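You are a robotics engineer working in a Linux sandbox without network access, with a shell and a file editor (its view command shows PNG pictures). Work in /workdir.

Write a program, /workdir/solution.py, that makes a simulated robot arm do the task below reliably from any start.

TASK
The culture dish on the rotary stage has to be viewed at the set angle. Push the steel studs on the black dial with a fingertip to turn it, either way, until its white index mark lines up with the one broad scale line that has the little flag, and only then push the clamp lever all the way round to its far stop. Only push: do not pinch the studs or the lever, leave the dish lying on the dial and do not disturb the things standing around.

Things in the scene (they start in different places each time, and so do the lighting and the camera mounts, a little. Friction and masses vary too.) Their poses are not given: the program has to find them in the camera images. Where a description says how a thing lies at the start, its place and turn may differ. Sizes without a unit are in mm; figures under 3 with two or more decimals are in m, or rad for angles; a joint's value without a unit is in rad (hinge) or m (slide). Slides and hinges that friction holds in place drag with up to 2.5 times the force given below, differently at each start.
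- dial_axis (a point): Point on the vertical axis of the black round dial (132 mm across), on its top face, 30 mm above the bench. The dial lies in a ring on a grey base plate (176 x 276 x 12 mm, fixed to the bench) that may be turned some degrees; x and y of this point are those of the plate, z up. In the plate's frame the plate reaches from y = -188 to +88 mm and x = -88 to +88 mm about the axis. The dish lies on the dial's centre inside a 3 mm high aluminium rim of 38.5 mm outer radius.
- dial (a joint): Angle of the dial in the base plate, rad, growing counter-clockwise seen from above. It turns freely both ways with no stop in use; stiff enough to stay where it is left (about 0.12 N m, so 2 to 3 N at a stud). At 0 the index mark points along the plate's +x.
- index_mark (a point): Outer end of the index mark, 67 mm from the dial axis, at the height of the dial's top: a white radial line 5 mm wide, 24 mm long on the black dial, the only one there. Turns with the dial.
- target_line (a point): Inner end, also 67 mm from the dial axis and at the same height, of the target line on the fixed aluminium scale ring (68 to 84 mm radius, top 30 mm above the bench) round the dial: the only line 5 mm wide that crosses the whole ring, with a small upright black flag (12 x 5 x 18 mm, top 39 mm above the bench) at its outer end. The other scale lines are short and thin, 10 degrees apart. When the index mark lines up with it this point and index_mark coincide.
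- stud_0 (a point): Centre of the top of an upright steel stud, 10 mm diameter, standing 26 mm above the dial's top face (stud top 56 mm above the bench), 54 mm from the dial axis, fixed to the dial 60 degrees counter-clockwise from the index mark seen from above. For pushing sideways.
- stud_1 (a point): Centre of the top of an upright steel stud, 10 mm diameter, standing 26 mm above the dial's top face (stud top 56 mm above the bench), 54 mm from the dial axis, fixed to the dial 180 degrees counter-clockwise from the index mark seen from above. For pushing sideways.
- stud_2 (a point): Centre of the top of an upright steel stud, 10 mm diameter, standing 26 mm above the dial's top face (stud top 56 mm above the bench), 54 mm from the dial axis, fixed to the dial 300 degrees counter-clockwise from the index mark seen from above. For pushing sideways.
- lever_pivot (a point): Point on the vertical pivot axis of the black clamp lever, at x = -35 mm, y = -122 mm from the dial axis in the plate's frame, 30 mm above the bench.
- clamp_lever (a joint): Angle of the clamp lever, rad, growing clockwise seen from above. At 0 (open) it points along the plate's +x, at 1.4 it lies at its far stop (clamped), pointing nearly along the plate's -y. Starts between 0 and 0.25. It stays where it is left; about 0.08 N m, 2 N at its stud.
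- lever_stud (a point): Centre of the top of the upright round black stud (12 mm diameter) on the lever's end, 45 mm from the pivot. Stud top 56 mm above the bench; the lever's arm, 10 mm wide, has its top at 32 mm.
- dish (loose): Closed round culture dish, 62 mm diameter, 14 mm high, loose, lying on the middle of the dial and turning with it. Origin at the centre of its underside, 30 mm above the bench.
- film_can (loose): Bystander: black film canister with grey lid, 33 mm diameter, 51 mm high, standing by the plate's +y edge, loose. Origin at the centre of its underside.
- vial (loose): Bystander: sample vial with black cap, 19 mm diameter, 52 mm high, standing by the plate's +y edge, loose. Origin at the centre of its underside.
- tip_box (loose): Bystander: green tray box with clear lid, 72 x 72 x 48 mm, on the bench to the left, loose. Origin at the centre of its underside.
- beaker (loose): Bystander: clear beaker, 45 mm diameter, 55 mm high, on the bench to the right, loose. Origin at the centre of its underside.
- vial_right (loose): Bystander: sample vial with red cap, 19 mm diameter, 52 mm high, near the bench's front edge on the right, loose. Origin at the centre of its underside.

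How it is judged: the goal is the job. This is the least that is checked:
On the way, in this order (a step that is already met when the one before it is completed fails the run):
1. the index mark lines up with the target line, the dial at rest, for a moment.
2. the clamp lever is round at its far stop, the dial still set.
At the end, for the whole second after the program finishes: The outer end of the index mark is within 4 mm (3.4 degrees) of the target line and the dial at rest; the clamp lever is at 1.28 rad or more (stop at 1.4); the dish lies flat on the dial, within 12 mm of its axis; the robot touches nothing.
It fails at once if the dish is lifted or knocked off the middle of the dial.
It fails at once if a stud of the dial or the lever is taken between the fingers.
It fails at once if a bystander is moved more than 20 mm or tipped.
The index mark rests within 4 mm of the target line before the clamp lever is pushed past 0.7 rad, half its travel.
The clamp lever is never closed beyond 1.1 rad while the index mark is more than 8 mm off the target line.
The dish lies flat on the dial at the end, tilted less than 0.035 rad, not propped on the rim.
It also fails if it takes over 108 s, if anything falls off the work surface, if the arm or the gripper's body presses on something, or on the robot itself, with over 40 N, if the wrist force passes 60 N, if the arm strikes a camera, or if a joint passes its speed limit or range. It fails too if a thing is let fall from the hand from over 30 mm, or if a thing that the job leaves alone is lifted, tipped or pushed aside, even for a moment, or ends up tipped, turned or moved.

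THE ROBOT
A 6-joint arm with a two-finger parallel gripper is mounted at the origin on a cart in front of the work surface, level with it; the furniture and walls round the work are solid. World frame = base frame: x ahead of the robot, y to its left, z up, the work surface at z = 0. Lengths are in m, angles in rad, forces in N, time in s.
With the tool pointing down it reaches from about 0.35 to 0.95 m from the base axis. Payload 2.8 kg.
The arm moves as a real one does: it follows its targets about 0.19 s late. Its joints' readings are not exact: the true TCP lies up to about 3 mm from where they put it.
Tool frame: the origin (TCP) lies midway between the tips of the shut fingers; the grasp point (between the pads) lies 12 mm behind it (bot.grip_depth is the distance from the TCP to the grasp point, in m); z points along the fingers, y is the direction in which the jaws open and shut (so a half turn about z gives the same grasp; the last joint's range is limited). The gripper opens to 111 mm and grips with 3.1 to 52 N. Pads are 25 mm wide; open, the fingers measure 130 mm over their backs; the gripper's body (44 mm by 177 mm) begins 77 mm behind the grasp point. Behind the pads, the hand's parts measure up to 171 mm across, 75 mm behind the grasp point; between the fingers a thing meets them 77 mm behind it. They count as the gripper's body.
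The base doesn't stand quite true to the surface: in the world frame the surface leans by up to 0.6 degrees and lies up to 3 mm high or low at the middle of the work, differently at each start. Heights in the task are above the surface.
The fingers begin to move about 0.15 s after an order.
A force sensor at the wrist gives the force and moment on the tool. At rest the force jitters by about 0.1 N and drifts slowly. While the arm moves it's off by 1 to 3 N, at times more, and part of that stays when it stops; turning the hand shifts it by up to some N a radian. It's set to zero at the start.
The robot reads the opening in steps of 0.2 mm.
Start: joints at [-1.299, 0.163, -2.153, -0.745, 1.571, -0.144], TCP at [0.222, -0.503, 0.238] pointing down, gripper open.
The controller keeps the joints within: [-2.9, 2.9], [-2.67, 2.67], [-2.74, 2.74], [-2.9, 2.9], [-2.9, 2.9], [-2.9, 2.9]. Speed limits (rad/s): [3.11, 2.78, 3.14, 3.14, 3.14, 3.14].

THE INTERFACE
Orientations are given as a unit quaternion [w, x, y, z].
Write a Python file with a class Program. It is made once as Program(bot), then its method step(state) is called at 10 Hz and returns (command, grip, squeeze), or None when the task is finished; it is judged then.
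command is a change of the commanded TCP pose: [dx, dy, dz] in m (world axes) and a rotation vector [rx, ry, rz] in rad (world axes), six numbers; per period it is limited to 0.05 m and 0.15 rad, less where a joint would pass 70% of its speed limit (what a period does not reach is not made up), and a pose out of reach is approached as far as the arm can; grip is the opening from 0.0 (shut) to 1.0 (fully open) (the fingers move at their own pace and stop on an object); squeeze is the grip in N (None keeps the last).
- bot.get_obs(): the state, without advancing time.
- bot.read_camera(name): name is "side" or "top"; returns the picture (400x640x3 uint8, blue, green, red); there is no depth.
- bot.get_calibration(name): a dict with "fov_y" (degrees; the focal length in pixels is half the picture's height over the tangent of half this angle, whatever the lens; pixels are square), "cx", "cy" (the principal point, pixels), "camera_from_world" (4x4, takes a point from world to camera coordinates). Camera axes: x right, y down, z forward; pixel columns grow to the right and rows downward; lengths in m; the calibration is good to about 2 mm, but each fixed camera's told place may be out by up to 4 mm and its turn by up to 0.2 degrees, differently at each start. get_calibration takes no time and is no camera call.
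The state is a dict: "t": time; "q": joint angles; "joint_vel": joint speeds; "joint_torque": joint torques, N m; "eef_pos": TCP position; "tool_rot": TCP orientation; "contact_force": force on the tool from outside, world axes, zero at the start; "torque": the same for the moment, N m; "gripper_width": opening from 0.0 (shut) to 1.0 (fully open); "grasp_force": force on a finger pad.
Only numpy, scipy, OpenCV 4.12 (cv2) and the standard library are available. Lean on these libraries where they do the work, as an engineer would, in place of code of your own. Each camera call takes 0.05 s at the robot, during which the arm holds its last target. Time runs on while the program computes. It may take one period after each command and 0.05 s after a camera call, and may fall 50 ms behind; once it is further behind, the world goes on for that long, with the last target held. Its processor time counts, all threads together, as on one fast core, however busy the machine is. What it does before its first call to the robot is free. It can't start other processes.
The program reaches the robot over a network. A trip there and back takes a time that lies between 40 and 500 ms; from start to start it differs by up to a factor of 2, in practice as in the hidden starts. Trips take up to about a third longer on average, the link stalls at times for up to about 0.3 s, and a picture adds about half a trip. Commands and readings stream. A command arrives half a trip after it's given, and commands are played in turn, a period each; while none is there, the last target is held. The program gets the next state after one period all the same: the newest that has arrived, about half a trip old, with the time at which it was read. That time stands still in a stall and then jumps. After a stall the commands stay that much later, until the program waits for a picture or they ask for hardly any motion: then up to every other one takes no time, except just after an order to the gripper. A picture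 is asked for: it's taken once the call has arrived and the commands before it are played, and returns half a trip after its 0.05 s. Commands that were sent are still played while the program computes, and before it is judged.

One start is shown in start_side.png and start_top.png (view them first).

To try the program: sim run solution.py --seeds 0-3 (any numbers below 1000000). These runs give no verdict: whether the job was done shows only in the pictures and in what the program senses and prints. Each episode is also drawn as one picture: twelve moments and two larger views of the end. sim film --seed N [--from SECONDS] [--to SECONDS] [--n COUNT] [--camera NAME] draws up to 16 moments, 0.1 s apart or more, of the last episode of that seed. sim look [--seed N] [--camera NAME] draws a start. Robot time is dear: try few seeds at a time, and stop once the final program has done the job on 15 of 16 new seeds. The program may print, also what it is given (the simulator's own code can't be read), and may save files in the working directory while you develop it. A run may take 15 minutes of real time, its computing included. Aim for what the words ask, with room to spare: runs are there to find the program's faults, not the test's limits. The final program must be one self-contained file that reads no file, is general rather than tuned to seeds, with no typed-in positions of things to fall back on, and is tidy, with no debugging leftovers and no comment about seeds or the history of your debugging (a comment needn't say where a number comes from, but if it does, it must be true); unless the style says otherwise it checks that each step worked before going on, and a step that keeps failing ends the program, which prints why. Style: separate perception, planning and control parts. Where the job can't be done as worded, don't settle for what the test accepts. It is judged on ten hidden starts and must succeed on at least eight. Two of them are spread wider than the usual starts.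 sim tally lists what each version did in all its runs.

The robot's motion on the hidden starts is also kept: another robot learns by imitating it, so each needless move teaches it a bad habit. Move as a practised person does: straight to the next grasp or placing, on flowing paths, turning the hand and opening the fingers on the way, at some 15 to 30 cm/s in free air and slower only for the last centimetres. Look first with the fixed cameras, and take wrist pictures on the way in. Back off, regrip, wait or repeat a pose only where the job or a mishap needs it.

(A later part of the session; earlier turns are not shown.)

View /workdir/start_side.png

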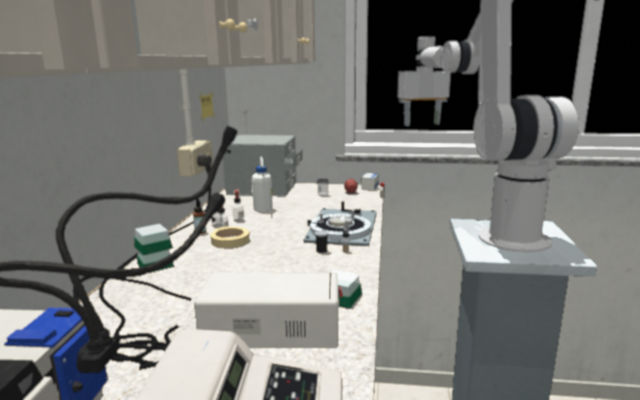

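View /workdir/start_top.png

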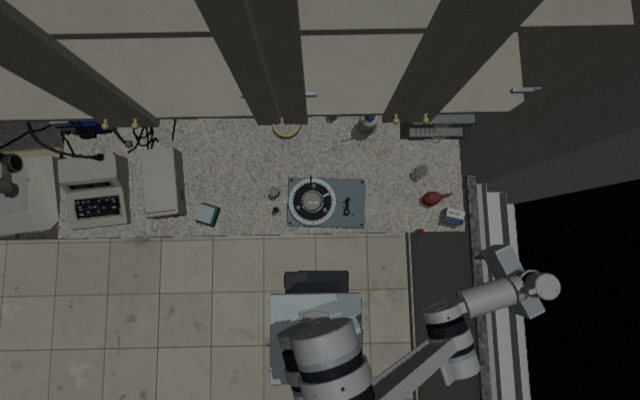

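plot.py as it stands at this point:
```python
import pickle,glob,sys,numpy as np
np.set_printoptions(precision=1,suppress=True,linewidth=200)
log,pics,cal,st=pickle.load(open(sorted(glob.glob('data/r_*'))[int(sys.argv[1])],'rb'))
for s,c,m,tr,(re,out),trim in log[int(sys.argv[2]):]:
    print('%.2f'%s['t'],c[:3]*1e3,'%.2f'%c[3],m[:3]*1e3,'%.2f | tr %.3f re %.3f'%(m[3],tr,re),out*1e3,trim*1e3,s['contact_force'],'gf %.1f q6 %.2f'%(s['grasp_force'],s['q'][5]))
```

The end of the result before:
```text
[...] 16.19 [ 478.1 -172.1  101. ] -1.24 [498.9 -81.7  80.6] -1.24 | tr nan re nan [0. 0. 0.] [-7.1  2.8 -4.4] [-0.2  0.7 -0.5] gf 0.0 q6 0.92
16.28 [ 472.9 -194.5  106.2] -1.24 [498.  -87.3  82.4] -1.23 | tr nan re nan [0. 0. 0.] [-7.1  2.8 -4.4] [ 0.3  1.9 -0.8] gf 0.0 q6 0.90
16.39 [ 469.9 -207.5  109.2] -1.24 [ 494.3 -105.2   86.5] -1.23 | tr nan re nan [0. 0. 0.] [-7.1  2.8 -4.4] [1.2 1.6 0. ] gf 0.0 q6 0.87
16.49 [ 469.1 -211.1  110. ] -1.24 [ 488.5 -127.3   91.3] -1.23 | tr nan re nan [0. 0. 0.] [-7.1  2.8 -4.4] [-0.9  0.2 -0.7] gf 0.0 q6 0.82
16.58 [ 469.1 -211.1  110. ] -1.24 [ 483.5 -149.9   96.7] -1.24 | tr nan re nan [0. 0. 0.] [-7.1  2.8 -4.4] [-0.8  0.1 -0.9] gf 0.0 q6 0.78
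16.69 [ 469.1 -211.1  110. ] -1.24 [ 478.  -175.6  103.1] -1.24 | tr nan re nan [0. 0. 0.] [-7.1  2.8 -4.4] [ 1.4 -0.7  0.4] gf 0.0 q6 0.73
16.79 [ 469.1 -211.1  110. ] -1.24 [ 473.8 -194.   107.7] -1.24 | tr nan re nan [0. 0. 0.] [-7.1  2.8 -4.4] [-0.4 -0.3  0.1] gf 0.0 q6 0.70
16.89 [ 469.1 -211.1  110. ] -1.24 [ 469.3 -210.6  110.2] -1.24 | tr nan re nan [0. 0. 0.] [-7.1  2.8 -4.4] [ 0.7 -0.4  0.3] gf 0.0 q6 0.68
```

```bash
cd /workdir; python plot.py -1 30 | head -145
```

```text
3.23 [546.7 -33.9  48.9] 0.27 [538.8 -42.5  84.8] 0.24 | tr -0.214 re -0.081 [-8.6 -7.2 41.8] [0. 0. 0.] [0.9 0.7 0.2] gf 0.0 q6 -0.47
3.31 [546.9 -34.2  44.3] 0.26 [542.6 -38.6  81.3] 0.26 | tr -0.208 re -0.146 [-4.5 -4.  38.3] [0. 0. 0.] [0.3 0.3 0.2] gf 0.0 q6 -0.47
3.42 [547.5 -35.5  43. ] 0.24 [545.6 -35.8  73.6] 0.27 | tr -0.183 re -0.187 [-1.2 -1.6 30.6] [0. 0. 0.] [ 0.   0.5 -0.8] gf 0.0 q6 -0.48
3.52 [548.9 -38.3  43. ] 0.18 [546.3 -35.   64.8] 0.27 | tr -0.128 re -0.197 [-0.5 -1.  21.8] [0. 0. 0.] [-0.7 -0.8 -0.2] gf 0.0 q6 -0.48
3.63 [550.6 -42.9  43. ] 0.10 [546.1 -34.7  54.7] 0.27 | tr -0.043 re -0.203 [-0.7 -0.7 11.7] [0. 0. 0.] [-0.3  0.1  0.2] gf 0.0 q6 -0.48
3.73 [552.2 -48.6  43. ] -0.00 [545.8 -34.6  47.9] 0.27 | tr 0.061 re -0.206 [-0.9 -0.6  4.9] [0. 0. 0.] [-1.1 -0.7 -1.1] gf 0.0 q6 -0.48
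3.83 [553.2 -54.9  43. ] -0.11 [546.3 -34.7  44.2] 0.25 | tr 0.171 re -0.201 [-0.9  0.1  1.2] [0. 0. 0.] [-0.3  0.1 -1.3] gf 0.0 q6 -0.46
3.93 [553.5 -61.2  43. ] -0.22 [548.1 -35.1  43.8] 0.21 | tr 0.280 re -0.188 [-0.1  1.7  0.8] [0. 0. 0.] [-0.   0.2 -0.3] gf 0.0 q6 -0.42
4.03 [553.1 -67.5  43. ] -0.33 [550.6 -36.4  44.6] 0.15 | tr 0.390 re -0.156 [1.  3.6 1.6] [0. 0. 0.] [-0.4  0.9  0.1] gf 0.0 q6 -0.36
4.12 [552.  -73.7  43. ] -0.44 [552.9 -40.3  45.4] 0.08 | tr 0.500 re -0.083 [1.9 3.9 2.4] [0. 0. 0.] [-0.1 -0.2 -0. ] gf 0.0 q6 -0.29
4.22 [549.9 -80.2  42.6] -0.55 [555.1 -46.1  46.2] -0.02 | tr 0.610 re 0.017 [2.8 3.6 3.2] [-0.4 -0.5 -0.4] [ 1.   0.4 -0. ] gf 0.0 q6 -0.20
4.33 [547.1 -86.5  42.1] -0.66 [556.4 -52.1  46.6] -0.13 | tr 0.720 re 0.118 [3.2 3.6 3.6] [-0.8 -0.9 -0.9] [2.7 4.1 0.5] gf 1.8 q6 -0.11
4.41 [543.7 -92.5  41.6] -0.77 [556.9 -57.2  46.7] -0.22 | tr 0.830 re 0.202 [3.4 3.7 3.7] [-1.2 -1.4 -1.4] [ 3.7  4.1 -0.4] gf 1.8 q6 -0.02
4.51 [539.6 -98.2  41.1] -0.88 [556.8 -63.5  46.9] -0.33 | tr 0.940 re 0.306 [3.6 3.7 3.9] [-1.7 -1.9 -1.9] [ 3.9  3.8 -0.4] gf 1.8 q6 0.07
4.62 [ 534.9 -103.3   40.6] -0.99 [555.8 -71.1  46.9] -0.46 | tr 1.050 re 0.432 [4.  3.3 3.9] [-2.2 -2.3 -2.4] [4.4 2.9 0.8] gf 1.9 q6 0.19
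4.72 [ 529.6 -107.9   40.1] -1.10 [554.9 -78.   46.7] -0.57 | tr 1.160 re 0.544 [4.8 2.5 3.7] [-2.8 -2.6 -2.9] [2.9 1.8 2.9] gf 1.6 q6 0.29
4.83 [ 523.8 -111.8   39.7] -1.21 [553.  -85.2  46.5] -0.69 | tr 1.270 re 0.662 [5.7 1.6 3.5] [-3.6 -2.8 -3.3] [3.8 1.6 2.4] gf 1.8 q6 0.39
4.92 [ 517.6 -115.1   39.2] -1.32 [550.2 -90.9  46.3] -0.79 | tr 1.380 re 0.765 [5.8 0.8 3.3] [-4.3 -3.  -3.8] [4.4 1.3 2.2] gf 2.0 q6 0.48
5.02 [ 511.1 -117.7   38.9] -1.43 [546.5 -96.2  45.8] -0.89 | tr 1.490 re 0.871 [5.4 0.3 2.8] [-5.  -3.  -4.1] [ 5.5 -0.2  0.2] gf 2.0 q6 0.57
5.12 [ 504.5 -119.5   38.6] -1.54 [ 541.2 -101.8   45. ] -1.01 | tr 1.600 re 0.999 [ 4.6 -0.2  2. ] [-5.6 -3.  -4.4] [ 4.7 -0.6  2.3] gf 2.0 q6 0.68
5.22 [ 497.8 -120.6   38.5] -1.65 [ 536.2 -106.    44.2] -1.11 | tr 1.710 re 1.109 [ 3.9 -0.6  1.2] [-6.1 -2.9 -4.5] [ 5.4 -1.1  1.4] gf 2.0 q6 0.77
5.33 [ 491.1 -121.    38.4] -1.76 [ 529.7 -110.3   43.2] -1.23 | tr 1.820 re 1.240 [ 3.  -0.8  0.2] [-6.5 -2.8 -4.6] [ 5.5 -2.5  1.3] gf 1.9 q6 0.88
5.42 [ 484.6 -120.7   38.5] -1.87 [ 523.2 -113.5   42.3] -1.34 | tr 1.930 re 1.364 [ 2.  -1.  -0.7] [-6.8 -2.7 -4.5] [ 5.7 -1.9  1.7] gf 1.9 q6 0.98
5.52 [ 478.2 -119.7   38.7] -1.98 [ 517.1 -115.8   41.4] -1.44 | tr 2.040 re 1.476 [ 1.2 -1.  -1.6] [-6.9 -2.5 -4.3] [ 2.5 -1.2  4. ] gf 1.9 q6 1.07
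5.62 [ 472.  -118.1   39. ] -2.09 [ 509.6 -117.7   40.5] -1.56 | tr 2.150 re 1.609 [ 0.3 -1.  -2.5] [-7.  -2.4 -4. ] [ 3.7 -2.7  2.9] gf 1.8 q6 1.18
5.72 [ 466.2 -115.8   39.5] -2.20 [ 502.6 -118.7   39.7] -1.67 | tr 2.260 re 1.731 [-0.5 -0.8 -3.3] [-6.9 -2.3 -3.5] [ 4.3 -5.7  2.4] gf 1.8 q6 1.28
5.83 [ 461. -113.   40.] -2.31 [ 495.6 -118.9   38.9] -1.78 | tr 2.364 re 1.852 [-1.2 -0.6 -4.1] [-6.7 -2.2 -3. ] [ 3.5 -3.8  1.9] gf 1.7 q6 1.39
5.92 [ 457.1 -110.4   40.6] -2.39 [ 488.8 -118.4   38.3] -1.89 | tr 2.448 re 1.972 [-1.8 -0.4 -4.7] [-6.5 -2.2 -2.4] [ 2.1 -3.   2.8] gf 1.7 q6 1.49
6.03 [ 454.9 -108.5   41.3] -2.45 [ 482.  -117.3   37.9] -2.00 | tr 2.503 re 2.089 [-2.3 -0.2 -5.1] [-6.2 -2.1 -1.7] [ 4.  -3.   0.6] gf 1.7 q6 1.60
6.12 [ 454.1 -107.6   41.9] -2.47 [ 475.7 -115.4   38.1] -2.11 | tr 2.529 re 2.202 [-2.6 -0.  -4.9] [-5.9 -2.1 -1.1] [ 2.  -4.3 -1.2] gf 1.6 q6 1.71
6.22 [ 454.1 -107.4   42.5] -2.48 [ 469.8 -113.1   38.4] -2.21 | tr 2.534 re 2.309 [-2.7  0.1 -4.6] [-5.5 -2.1 -0.5] [ 1.8 -2.5 -1.7] gf 1.5 q6 1.81
6.33 [ 454.1 -107.4   42.5] -2.48 [ 464.9 -111.    38.7] -2.31 | tr 2.534 re 2.398 [-2.8 -0.2 -4.3] [-5.5 -2.1 -0.5] [ 2.  -0.6 -1.9] gf 1.3 q6 1.91
6.42 [ 454.1 -107.4   42.5] -2.48 [ 461.4 -109.5   39.4] -2.38 | tr 2.534 re 2.458 [-2.7 -1.  -3.6] [-5.5 -2.1 -0.5] [ 2.1 -0.6 -1.6] gf 1.2 q6 1.98
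6.53 [ 454.1 -107.4   42.5] -2.48 [ 459.3 -108.6   40.1] -2.43 | tr 2.534 re 2.494 [-2.5 -1.7 -2.9] [-5.5 -2.1 -0.5] [ 3.  -0.9 -2.4] gf 1.2 q6 2.03
6.62 [ 453.8 -106.9   42.5] -2.48 [ 455.4 -106.9   43.2] -2.47 | tr 2.534 re 2.556 [-4.5 -1.6  0.2] [-5.5 -2.1 -0.5] [ 1.8 -0.8 -2.3] gf 1.2 q6 2.06
7.07 [ 452.9 -105.5   42.5] -2.48 [ 455.1 -106.8   43.2] -2.48 | tr 2.534 re 2.560 [-4.7 -1.5  0.2] [-5.5 -2.1 -0.5] [ 2.4 -1.2 -1.6] gf 1.1 q6 2.07
7.17 [ 451.6 -103.6   42.5] -2.48 [ 455.  -106.8   43.3] -2.48 | tr 2.534 re 2.562 [-4.8 -1.5  0.3] [-5.5 -2.1 -0.5] [ 2.4 -1.3 -1.3] gf 1.1 q6 2.07
7.26 [ 450.3 -101.7   42.5] -2.48 [ 454.7 -107.1   43.3] -2.48 | tr 2.534 re 2.561 [-5.1 -1.8  0.3] [-5.5 -2.1 -0.5] [ 1.  -0.8 -0.4] gf 0.6 q6 2.07
7.36 [ 449.3 -100.3   42.5] -2.48 [ 454.2 -107.2   43.1] -2.48 | tr 2.534 re 2.564 [-5.5 -1.9  0.1] [-5.5 -2.1 -0.5] [ 2.6 -1.6  0.7] gf 1.2 q6 2.08
7.45 [449.  -99.8  42.5] -2.48 [ 453.4 -106.8   43. ] -2.48 | tr 2.534 re 2.577 [-6.3 -1.6  0. ] [-5.5 -2.1 -0.5] [ 2.6 -1.  -0.4] gf 1.2 q6 2.08
7.56 [449.  -99.8  42.5] -2.48 [ 452.1 -106.3   43.3] -2.48 | tr 2.534 re 2.596 [-7.5 -1.2  0.3] [-5.5 -2.1 -0.5] [ 2.4 -1.  -0.5] gf 1.2 q6 2.08
7.66 [449.  -99.8  42.5] -2.48 [ 450.8 -105.7   43.4] -2.48 | tr 2.534 re 2.615 [-8.7 -0.7  0.4] [-5.5 -2.1 -0.5] [ 2.5 -1.4 -0.3] gf 1.2 q6 2.08
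7.75 [449.  -99.8  42.5] -2.48 [ 449.8 -104.8   43.5] -2.48 | tr 2.534 re 2.635 [-9.6  0.2  0.5] [-5.5 -2.1 -0.5] [ 2.  -1.7 -1.2] gf 1.3 q6 2.08
7.87 [ 449.5 -100.5   43. ] -2.48 [ 449.3 -100.7   43.7] -2.48 | tr nan re nan [0. 0. 0.] [-5.5 -2.1 -0.5] [-0.3 -3.4 -1.2] gf 1.2 q6 2.08
8.28 [ 451.  -102.6   44.6] -2.48 [ 449.3 -100.6   43.8] -2.48 | tr nan re nan [0. 0. 0.] [-5.5 -2.1 -0.5] [-0.2 -3.6 -0.4] gf 1.2 q6 2.09
8.39 [ 452.5 -104.7   46.2] -2.48 [ 449.4 -100.5   43.7] -2.48 | tr nan re nan [0. 0. 0.] [-5.5 -2.1 -0.5] [-0.6 -3.7 -0.7] gf 1.2 q6 2.09
8.49 [ 453.  -105.4   48.3] -2.48 [ 449.4 -100.5   43.8] -2.48 | tr nan re nan [0. 0. 0.] [-5.5 -2.1 -0.5] [-0.8 -3.8 -0.6] gf 1.2 q6 2.09
8.59 [ 453.  -105.4   53.8] -2.48 [ 449.4 -100.5   43.8] -2.48 | tr nan re nan [0. 0. 0.] [-5.5 -2.1 -0.5] [-1.1 -3.6 -0.4] gf 1.2 q6 2.09
8.69 [ 453.  -105.4   63.4] -2.48 [ 449.1 -100.3   43.6] -2.48 | tr nan re nan [0. 0. 0.] [-5.5 -2.1 -0.5] [ 1.2 -2.   2.2] gf 1.4 q6 2.09
8.78 [ 453.2 -105.6   72.9] -2.47 [ 448.6 -100.1   43.3] -2.48 | tr nan re nan [0. 0. 0.] [-5.5 -2.1 -0.5] [-0.2 -0.5 -0.6] gf 0.2 q6 2.08
8.90 [ 454.3 -106.5   78.5] -2.42 [ 450.7 -101.1   46.2] -2.47 | tr nan re nan [0. 0. 0.] [-5.5 -2.1 -0.5] [ 1.2  0.3 -0.6] gf 0.0 q6 2.08
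8.99 [ 456.3 -108.3   80. ] -2.34 [ 451.6 -102.5   50.1] -2.47 | tr nan re nan [0. 0. 0.] [-5.5 -2.1 -0.5] [ 0.3 -0.1 -1.1] gf 0.0 q6 2.08
9.08 [ 459.  -110.8   80. ] -2.22 [ 451.8 -103.7   56.4] -2.47 | tr nan re nan [0. 0. 0.] [-5.5 -2.1 -0.5] [-1.2 -0.3 -1.4] gf 0.0 q6 2.08
9.19 [ 462.1 -113.5   80. ] -2.09 [ 452.9 -104.7   66.8] -2.47 | tr nan re nan [0. 0. 0.] [-5.5 -2.1 -0.5] [-0.4  0.3 -0.6] gf 0.0 q6 2.07
9.29 [ 465.1 -116.2   80. ] -1.96 [ 454.4 -105.7   75.6] -2.44 | tr nan re nan [0. 0. 0.] [-5.5 -2.1 -0.5] [-0.  -0.4 -0.3] gf 0.0 q6 2.04
9.38 [ 468.1 -118.9   80. ] -1.83 [ 456.2 -107.    80.4] -2.38 | tr nan re nan [0. 0. 0.] [-5.5 -2.1 -0.5] [-0.7  0.4 -0.2] gf 0.0 q6 1.98
9.49 [ 471.1 -121.6   80. ] -1.70 [ 458.2 -108.9   82. ] -2.28 | tr nan re nan [0. 0. 0.] [-5.5 -2.1 -0.5] [-1.  -0.5 -0.8] gf 0.0 q6 1.88
9.59 [ 474.2 -124.3   80. ] -1.57 [ 460.6 -111.2   82.2] -2.17 | tr nan re nan [0. 0. 0.] [-5.5 -2.1 -0.5] [-1.9 -0.5 -0.7] gf 0.0 q6 1.76
9.69 [ 477.2 -127.    80. ] -1.44 [ 463.7 -113.9   82.8] -2.04 | tr nan re nan [0. 0. 0.] [-5.5 -2.1 -0.5] [ 0.  -1.  -1.3] gf 0.0 q6 1.64
9.79 [ 480.2 -129.7   80. ] -1.31 [ 467.  -116.7   83.7] -1.92 | tr nan re nan [0. 0. 0.] [-5.5 -2.1 -0.5] [-0.2 -0.9  0.7] gf 0.0 q6 1.51
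9.88 [ 483.2 -132.4   80. ] -1.18 [ 470.1 -119.3   84.6] -1.80 | tr nan re nan [0. 0. 0.] [-5.5 -2.1 -0.5] [ 0.  -1.3  1. ] gf 0.0 q6 1.39
9.99 [ 486.3 -135.1   80. ] -1.05 [ 473.8 -122.4   85.7] -1.66 | tr nan re nan [0. 0. 0.] [-5.5 -2.1 -0.5] [-0.1 -0.  -0.8] gf 0.0 q6 1.24
10.09 [ 489.3 -137.8   80. ] -0.92 [ 477.  -125.2   86.3] -1.53 | tr nan re nan [0. 0. 0.] [-5.5 -2.1 -0.5] [-2.2 -0.3 -0.1] gf 0.0 q6 1.11
10.19 [ 492.3 -140.5   80. ] -0.79 [ 480.  -127.9   86.2] -1.40 | tr nan re nan [0. 0. 0.] [-5.5 -2.1 -0.5] [-0.2 -0.3 -0.5] gf 0.0 q6 0.98
10.29 [ 495.3 -143.2   80. ] -0.66 [ 483.  -130.5   86.1] -1.27 | tr nan re nan [0. 0. 0.] [-5.5 -2.1 -0.5] [ 0.8 -0.6 -0.5] gf 0.0 q6 0.85
10.38 [ 498.4 -145.9   80. ] -0.53 [ 485.7 -133.    86.1] -1.15 | tr nan re nan [0. 0. 0.] [-5.5 -2.1 -0.5] [ 0.8  0.6 -0.6] gf 0.0 q6 0.72
10.49 [ 501.4 -148.6   80. ] -0.40 [ 489.  -135.9   86.2] -1.01 | tr nan re nan [0. 0. 0.] [-5.5 -2.1 -0.5] [-1.3  0.1 -0.1] gf 0.0 q6 0.58
10.59 [ 504.4 -151.3   80. ] -0.27 [ 492.  -138.6   86.2] -0.88 | tr nan re nan [0. 0. 0.] [-5.5 -2.1 -0.5] [-0.5 -0.4 -0.3] gf 0.0 q6 0.45
10.69 [ 507.4 -154.    80. ] -0.14 [ 495.1 -141.3   86.3] -0.75 | tr nan re nan [0. 0. 0.] [-5.5 -2.1 -0.5] [-1.2 -1.  -1.8] gf 0.0 q6 0.32
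10.79 [ 510.5 -156.7   80. ] -0.01 [ 498.1 -144.    86.3] -0.62 | tr nan re nan [0. 0. 0.] [-5.5 -2.1 -0.5] [-1.1 -0.7 -1.1] gf 0.0 q6 0.18
10.88 [ 513.2 -159.2   80. ] 0.11 [ 500.8 -146.4   86.3] -0.50 | tr nan re nan [0. 0. 0.] [-5.5 -2.1 -0.5] [ 1.  -1.2  0.4] gf 0.0 q6 0.06
10.98 [ 515.3 -161.    78.7] 0.19 [ 503.9 -149.2   86.4] -0.37 | tr -0.267 re -0.841 [-19.2  40.8  43.4] [0. 0. 0.] [0.4 0.5 0.8] gf 0.0 q6 -0.07
11.10 [ 516.3 -161.9   74.1] 0.24 [ 507.5 -152.3   86.4] -0.22 | tr -0.267 re -0.652 [-15.6  30.6  43.4] [0. 0. 0.] [-0.4  2.3  1.5] gf 0.0 q6 -0.22
11.20 [ 516.5 -162.1   66.1] 0.25 [ 510.4 -155.    86.5] -0.09 | tr -0.267 re -0.513 [-11.8  21.9  43.5] [0. 0. 0.] [ 0.5 -0.9 -1.1] gf 0.0 q6 -0.35
11.30 [ 516.5 -162.1   56.9] 0.25 [ 513.3 -157.5   86.5] 0.03 | tr -0.267 re -0.404 [-7.5 13.9 43.5] [0. 0. 0.] [ 0.3 -0.1 -0.3] gf 0.0 q6 -0.48
11.40 [ 516.5 -162.1   48.9] 0.25 [ 515.9 -159.7   86. ] 0.13 | tr -0.267 re -0.326 [-3.3  7.4 43. ] [0. 0. 0.] [ 0.3 -0.9 -0.2] gf 0.0 q6 -0.57
11.50 [ 516.7 -162.3   44.3] 0.24 [ 516.5 -160.7   82.2] 0.19 | tr -0.261 re -0.298 [-1.3  3.7 39.2] [0. 0. 0.] [-0.  -1.4  1. ] gf 0.0 q6 -0.64
11.60 [ 517.2 -163.3   43. ] 0.22 [ 516.7 -161.1   75.8] 0.23 | tr -0.237 re -0.287 [-0.4  1.9 32.8] [0. 0. 0.] [-1.7 -1.4  0.5] gf 0.0 q6 -0.68
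11.70 [ 518.4 -165.5   43. ] 0.17 [ 517.4 -161.8   67.1] 0.24 | tr -0.184 re -0.268 [ 0.7  0.6 24.1] [0. 0. 0.] [-0.8 -0.5 -0.8] gf 0.0 q6 -0.69
11.79 [ 519.9 -169.    43. ] 0.09 [ 516.6 -161.8   56.8] 0.25 | tr -0.103 re -0.272 [-0.   0.4 13.8] [0. 0. 0.] [-0.6  1.4 -0.3] gf 0.0 q6 -0.70
11.90 [ 521.4 -173.4   43. ] -0.01 [ 515.6 -161.9   47.3] 0.25 | tr -0.003 re -0.277 [-1.   0.4  4.3] [0. 0. 0.] [-0.4 -0.3 -0.3] gf 0.0 q6 -0.70
12.00 [ 522.5 -178.2   43. ] -0.12 [ 516.1 -162.7   43.8] 0.23 | tr 0.102 re -0.255 [-1.   0.3  0.8] [0. 0. 0.] [ 0.2 -0.   0.9] gf 0.0 q6 -0.68
12.09 [ 523.1 -183.1   43. ] -0.23 [ 517.5 -164.5   43.7] 0.19 | tr 0.207 re -0.211 [-0.4 -0.   0.7] [0. 0. 0.] [-1.   0.9 -0.8] gf 0.0 q6 -0.65
12.20 [ 523.2 -188.1   43. ] -0.33 [ 520.  -167.9   44.9] 0.12 | tr 0.313 re -0.126 [ 0.7 -0.6  1.9] [0. 0. 0.] [-0.5 -0.5 -0.8] gf 0.0 q6 -0.58
12.30 [ 522.7 -193.    43. ] -0.44 [ 522.6 -172.2   46.2] 0.04 | tr 0.418 re -0.029 [ 1.9 -1.2  3.2] [0. 0. 0.] [0.  0.  0.7] gf 0.0 q6 -0.50
12.38 [ 521.5 -197.7   42.5] -0.54 [ 524.  -175.7   46.6] -0.03 | tr 0.523 re 0.045 [ 2.3 -1.5  3.6] [-0.3  0.2 -0.5] [-0.1  2.5  0.2] gf 0.0 q6 -0.43
12.48 [ 519.7 -202.2   42.1] -0.65 [ 524.9 -180.7   46.5] -0.14 | tr 0.629 re 0.147 [ 2.2 -1.4  3.5] [-0.6  0.4 -0.9] [-1.3  3.5 -0.3] gf 1.2 q6 -0.33
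12.60 [ 517.4 -206.6   41.6] -0.75 [ 525.6 -186.3   46.6] -0.26 | tr 0.734 re 0.259 [ 2.4 -1.3  3.6] [-0.9  0.5 -1.4] [ 2.   3.  -1.2] gf 1.2 q6 -0.22
12.69 [ 514.7 -210.7   41.1] -0.86 [ 525.6 -190.6   46.6] -0.36 | tr 0.839 re 0.344 [ 2.5 -1.2  3.6] [-1.2  0.7 -1.9] [ 3.1  2.3 -0.5] gf 1.3 q6 -0.13
12.79 [ 511.6 -214.4   40.7] -0.96 [ 525.2 -195.3   46.6] -0.46 | tr 0.939 re 0.439 [ 2.7 -1.2  3.6] [-1.6  0.8 -2.3] [ 2.7  1.1 -2.4] gf 1.4 q6 -0.04
12.89 [ 508.8 -217.2   40.2] -1.04 [ 524.1 -200.    46.5] -0.56 | tr 1.020 re 0.536 [ 2.6 -1.1  3.5] [-1.9  1.  -2.8] [2.6 1.2 1.4] gf 1.4 q6 0.06
12.99 [ 506.8 -218.8   39.9] -1.09 [ 522.1 -204.4   45.8] -0.67 | tr 1.073 re 0.636 [ 2.2 -0.9  2.8] [-2.2  1.1 -3.1] [3.3 0.8 2.7] gf 1.4 q6 0.15
13.09 [ 505.7 -219.5   39.6] -1.11 [ 520.  -209.    45.2] -0.77 | tr 1.097 re 0.739 [ 2.1 -1.   2.2] [-2.5  1.2 -3.4] [1.4 1.8 1.6] gf 1.4 q6 0.25
13.19 [ 504.9 -219.7   39.3] -1.13 [ 518.  -213.4   44.8] -0.87 | tr 1.110 re 0.834 [ 2.5 -1.3  1.8] [-2.8  1.4 -3.7] [-0.4 -0.3  3.2] gf 1.2 q6 0.34
13.29 [ 504.1 -219.9   39.1] -1.14 [ 516.1 -217.4   44.5] -0.96 | tr 1.123 re 0.915 [ 3.1 -1.9  1.5] [-3.2  1.7 -3.9] [1.  1.7 1.2] gf 0.9 q6 0.42
13.38 [ 503.2 -220.    39. ] -1.15 [ 514.3 -220.    44.4] -1.03 | tr 1.136 re 0.977 [ 3.3 -2.2  1.4] [-3.6  1.9 -4. ] [1.7 0.7 1.7] gf 1.2 q6 0.48
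13.50 [ 502.3 -220.1   38.8] -1.17 [ 512.5 -222.1   44.4] -1.08 | tr 1.149 re 1.030 [ 3.2 -2.4  1.4] [-4.1  2.3 -4.2] [ 2.8 -0.1  1.1] gf 1.4 q6 0.53
13.59 [ 501.5 -220.2   38.7] -1.18 [ 510.9 -222.5   43.8] -1.11 | tr 1.162 re 1.062 [ 2.5 -2.   0.8] [-4.4  2.5 -4.3] [ 3.4 -0.4  0.7] gf 1.4 q6 0.55
13.69 [ 501.  -220.5   38.8] -1.19 [ 508.  -221.6   42.1] -1.13 | tr 1.175 re 1.110 [ 0.2 -0.5 -0.9] [-4.4  2.6 -4.2] [ 3.3 -0.9  1.1] gf 1.4 q6 0.57
13.79 [ 500.7 -221.    39.1] -1.21 [ 505.7 -221.    40.8] -1.14 | tr 1.188 re 1.150 [-1.5  0.5 -2.2] [-4.2  2.5 -3.9] [ 3.2 -0.9  1.3] gf 1.3 q6 0.59
13.90 [ 500.6 -221.5   39.5] -1.22 [ 504.  -220.8   40. ] -1.16 | tr 1.201 re 1.185 [-2.7  1.3 -3. ] [-3.9  2.4 -3.5] [ 3.2 -1.4  1. ] gf 1.3 q6 0.60
13.99 [ 500.5 -222.1   39.9] -1.23 [ 502.9 -220.7   39.7] -1.17 | tr 1.214 re 1.209 [-3.4  1.7 -3.3] [-3.4  2.1 -3.1] [ 3.1 -0.6  1. ] gf 1.3 q6 0.61
14.10 [ 500.5 -222.7   40.4] -1.24 [ 501.8 -220.7   39.4] -1.18 | tr 1.227 re 1.233 [-3.9  2.1 -3.6] [-2.9  1.9 -2.6] [ 2.6 -0.3  1.5] gf 1.3 q6 0.62
14.19 [ 500.5 -223.4   40.9] -1.26 [ 501.2 -220.9   39.2] -1.20 | tr 1.240 re 1.249 [-4.1  2.3 -3.8] [-2.4  1.6 -2.1] [ 2.7 -0.4  1.4] gf 1.2 q6 0.64
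14.29 [ 500.6 -224.    41.4] -1.27 [ 500.8 -221.3   39.1] -1.21 | tr 1.253 re 1.262 [-4.   2.3 -3.9] [-1.9  1.3 -1.6] [ 2.4 -0.3  1.5] gf 1.2 q6 0.65
14.39 [ 500.5 -224.6   41.9] -1.28 [ 500.5 -221.7   39. ] -1.22 | tr 1.266 re 1.271 [-3.8  2.2 -4. ] [-1.4  1.  -1.1] [2.3 1.  1.2] gf 1.1 q6 0.66
14.49 [ 500.5 -225.2   42.4] -1.30 [ 500.3 -222.1   39. ] -1.23 | tr 1.279 re 1.278 [-3.5  2.2 -4. ] [-0.9  0.7 -0.6] [1.3 1.5 0.4] gf 0.9 q6 0.67
14.59 [ 500.4 -225.8   42.9] -1.31 [ 500.1 -222.6   39. ] -1.25 | tr 1.292 re 1.287 [-3.2  2.1 -4. ] [-0.5  0.4 -0.1] [ 1.4  1.6 -0.1] gf 0.9 q6 0.68
14.69 [ 500.3 -226.4   43.4] -1.32 [ 499.6 -223.    39.4] -1.26 | tr 1.305 re 1.301 [-3.2  2.  -3.6] [-0.1  0.2  0.4] [ 2.2  0.2 -1.7] gf 1.0 q6 0.70
14.80 [ 500.1 -227.    43.7] -1.34 [ 499.4 -223.6   40.6] -1.28 | tr 1.318 re 1.309 [-2.8  1.7 -2.4] [ 0.3 -0.1  0.7] [ 1.6  0.8 -1.8] gf 0.9 q6 0.71
14.90 [ 499.9 -227.5   43.9] -1.35 [ 499.3 -224.2   41.7] -1.29 | tr 1.331 re 1.315 [-2.4  1.5 -1.3] [ 0.6 -0.3  0.9] [ 1.9  1.  -1. ] gf 0.9 q6 0.72
15.00 [ 499.7 -227.9   44. ] -1.36 [ 499.  -224.7   42.2] -1.30 | tr 1.344 re 1.324 [-2.2  1.4 -0.8] [ 0.9 -0.4  1. ] [ 2.2  1.6 -1.2] gf 0.9 q6 0.73
15.08 [ 499.4 -228.4   44. ] -1.37 [ 498.7 -225.2   42.5] -1.31 | tr 1.357 re 1.335 [-2.1  1.1 -0.5] [ 1.2 -0.6  1. ] [ 1.4  1.9 -2.2] gf 0.9 q6 0.74
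15.20 [ 499.1 -228.7   44. ] -1.39 [ 498.6 -225.9   43.1] -1.33 | tr 1.370 re 1.340 [-1.6  0.8  0.1] [ 1.4 -0.7  1. ] [ 0.2  1.  -0.6] gf 0.4 q6 0.76
15.29 [ 498.6 -229.    43.9] -1.40 [ 499.2 -227.3   43.9] -1.34 | tr 1.383 re 1.334 [-0.5 -0.3  0.9] [ 1.4 -0.7  0.9] [ 0.2 -0.1 -0.8] gf 0.0 q6 0.77
15.39 [ 498.  -229.1   43.8] -1.41 [ 499.3 -228.1   44.3] -1.35 | tr 1.396 re 1.335 [ 0.1 -0.8  1.3] [ 1.4 -0.6  0.8] [-0.7 -0.3 -0.7] gf 0.0 q6 0.78
15.49 [ 497.4 -229.3   43.6] -1.43 [ 499.2 -228.5   44.4] -1.37 | tr 1.409 re 1.339 [ 0.6 -1.   1.4] [ 1.3 -0.4  0.6] [-0.1  0.4 -0.6] gf 0.3 q6 0.79
15.60 [ 496.7 -229.4   43.4] -1.44 [ 499.1 -228.9   44.5] -1.38 | tr 1.422 re 1.343 [ 1.1 -1.   1.5] [ 1.2 -0.3  0.4] [ 1.4  1.7 -0.2] gf 0.8 q6 0.80
15.69 [ 495.9 -229.5   43.2] -1.45 [ 499.  -229.2   44.5] -1.39 | tr 1.435 re 1.348 [ 1.4 -1.1  1.5] [ 1.  -0.1  0.2] [ 1.3  1.4 -0.1] gf 0.8 q6 0.82
15.78 [ 495.2 -229.6   43. ] -1.47 [ 498.8 -229.7   44.5] -1.40 | tr 1.448 re 1.353 [ 1.7 -1.3  1.5] [ 0.8  0.  -0. ] [1.  1.6 0.2] gf 0.8 q6 0.83
15.89 [ 494.3 -229.6   42.8] -1.48 [ 498.5 -230.1   44.5] -1.42 | tr 1.461 re 1.360 [ 2.1 -1.5  1.5] [ 0.5  0.2 -0.2] [1.5 1.6 0.1] gf 0.8 q6 0.84
15.98 [ 493.4 -229.6   42.6] -1.49 [ 498.4 -230.6   44.5] -1.43 | tr 1.474 re 1.365 [ 2.4 -1.7  1.5] [ 0.2  0.4 -0.4] [ 2.1  2.4 -0.3] gf 1.1 q6 0.85
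16.08 [ 492.5 -229.6   42.4] -1.50 [ 498.3 -230.9   44.7] -1.44 | tr 1.487 re 1.367 [ 2.9 -1.7  1.7] [-0.2  0.7 -0.6] [ 1.9  1.9 -1. ] gf 1.2 q6 0.86
16.20 [ 491.9 -229.5   42.1] -1.51 [ 497.9 -230.9   45. ] -1.46 | tr 1.491 re 1.377 [ 3.1 -1.5  2. ] [-0.6  0.9 -0.9] [10.2 -0.5 -7. ] gf 5.2 q6 0.88
16.29 [ 492.9 -229.6   42.6] -1.51 [ 497.7 -231.    45.2] -1.47 | tr nan re nan [0. 0. 0.] [-0.6  0.9 -0.9] [14.3 -1.3 -9.6] gf 7.0 q6 0.89
16.38 [ 495.8 -229.9   44.1] -1.51 [ 497.5 -231.    45.3] -1.48 | tr nan re nan [0. 0. 0.] [-0.6  0.9 -0.9] [ 18.8  -1.7 -13.1] gf 8.8 q6 0.90
16.49 [ 499.8 -230.2   46.2] -1.51 [ 497.2 -231.    45.5] -1.49 | tr nan re nan [0. 0. 0.] [-0.6  0.9 -0.9] [ 24.5  -4.1 -18. ] gf 11.5 q6 0.91
16.60 [ 502.7 -230.5   47.7] -1.51 [ 497.1 -231.1   45.7] -1.50 | tr nan re nan [0. 0. 0.] [-0.6  0.9 -0.9] [ 28.6  -5.2 -21.5] gf 13.3 q6 0.92
16.68 [ 503.7 -230.6   49.7] -1.51 [ 497.1 -231.1   45.7] -1.51 | tr nan re nan [0. 0. 0.] [-0.6  0.9 -0.9] [ 28.2  -5.3 -21.8] gf 13.3 q6 0.92
16.80 [ 503.7 -230.6   55. ] -1.51 [ 497.1 -231.1   45.8] -1.51 | tr nan re nan [0. 0. 0.] [-0.6  0.9 -0.9] [ 28.4  -6.2 -21.3] gf 13.3 q6 0.93
16.90 [ 503.7 -230.6   64.1] -1.51 [ 497.4 -231.3   45.4] -1.51 | tr nan re nan [0. 0. 0.] [-0.6  0.9 -0.9] [ 19.5  -1.  -16.3] gf 9.2 q6 0.93
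16.99 [ 503.7 -230.6   73.2] -1.51 [ 498.  -231.8   45.9] -1.52 | tr nan re nan [0. 0. 0.] [-0.6  0.9 -0.9] [ 6.   2.1 -5.4] gf 3.1 q6 0.93
17.10 [ 503.7 -230.6   78.5] -1.51 [ 499.  -233.3   47.9] -1.52 | tr nan re nan [0. 0. 0.] [-0.6  0.9 -0.9] [-0.2 -0.3 -0.5] gf 0.0 q6 0.93
17.20 [ 503.7 -230.6   80. ] -1.51 [ 500.1 -233.4   51.4] -1.52 | tr nan re nan [0. 0. 0.] [-0.6  0.9 -0.9] [-0.7 -0.2 -0.6] gf 0.0 q6 0.94
17.30 [ 503.7 -230.6   80. ] -1.51 [ 501.4 -232.6   58.1] -1.51 | tr nan re nan [0. 0. 0.] [-0.6  0.9 -0.9] [ 0.2 -1.9 -0.9] gf 0.0 q6 0.94
17.40 [ 503.7 -230.6   80. ] -1.51 [ 503.  -232.    67.8] -1.51 | tr nan re nan [0. 0. 0.] [-0.6  0.9 -0.9] [ 0.2 -0.3 -0.1] gf 0.0 q6 0.94
17.49 [ 503.7 -230.6   80. ] -1.51 [ 504.2 -231.9   75.9] -1.51 | tr nan re nan [0. 0. 0.] [-0.6  0.9 -0.9] [-0.7 -0.6  0.6] gf 0.0 q6 0.94
17.59 [ 502.9 -234.2   80.8] -1.51 [ 503.5 -230.9   80.3] -1.51 | tr nan re nan [0. 0. 0.] [-0.6  0.9 -0.9] [-0.1 -0.5 -0. ] gf 0.0 q6 0.94
18.02 [ 499.9 -247.2   83.8] -1.51 [ 503.5 -230.9   80.2] -1.51 | tr nan re nan [0. 0. 0.] [-0.6  0.9 -0.9] [-0.2 -0.   0.1] gf 0.0 q6 0.94
18.13 [ 494.7 -269.6   89. ] -1.51 [ 503.5 -230.9   80.2] -1.51 | tr nan re nan [0. 0. 0.] [-0.6  0.9 -0.9] [-0.2 -0.3  0. ] gf 0.0 q6 0.94
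18.23 [ 488.7 -295.6   95. ] -1.51 [ 503.5 -230.9   80.1] -1.51 | tr nan re nan [0. 0. 0.] [-0.6  0.9 -0.9] [-0.4 -0.1  0.1] gf 0.0 q6 0.94
18.32 [ 482.7 -321.6  101. ] -1.51 [ 504.  -231.3   80.4] -1.51 | tr nan re nan [0. 0. 0.] [-0.6  0.9 -0.9] [-0.5  0.9  0.1] gf 0.0 q6 0.93
18.43 [ 477.5 -344.   106.2] -1.51 [ 502.8 -238.5   82.2] -1.50 | tr nan re nan [0. 0. 0.] [-0.6  0.9 -0.9] [-0.3 -0.8  0.1] gf 0.0 q6 0.92
18.53 [ 474.5 -357.   109.2] -1.51 [ 498.8 -257.2   86.9] -1.50 | tr nan re nan [0. 0. 0.] [-0.6  0.9 -0.9] [-2.2 -0.5  0.1] gf 0.0 q6 0.89
18.62 [ 473.7 -360.6  110. ] -1.51 [ 494.4 -277.2   91.7] -1.51 | tr nan re nan [0. 0. 0.] [-0.6  0.9 -0.9] [-0.6 -0.7 -0.4] gf 0.0 q6 0.85
```

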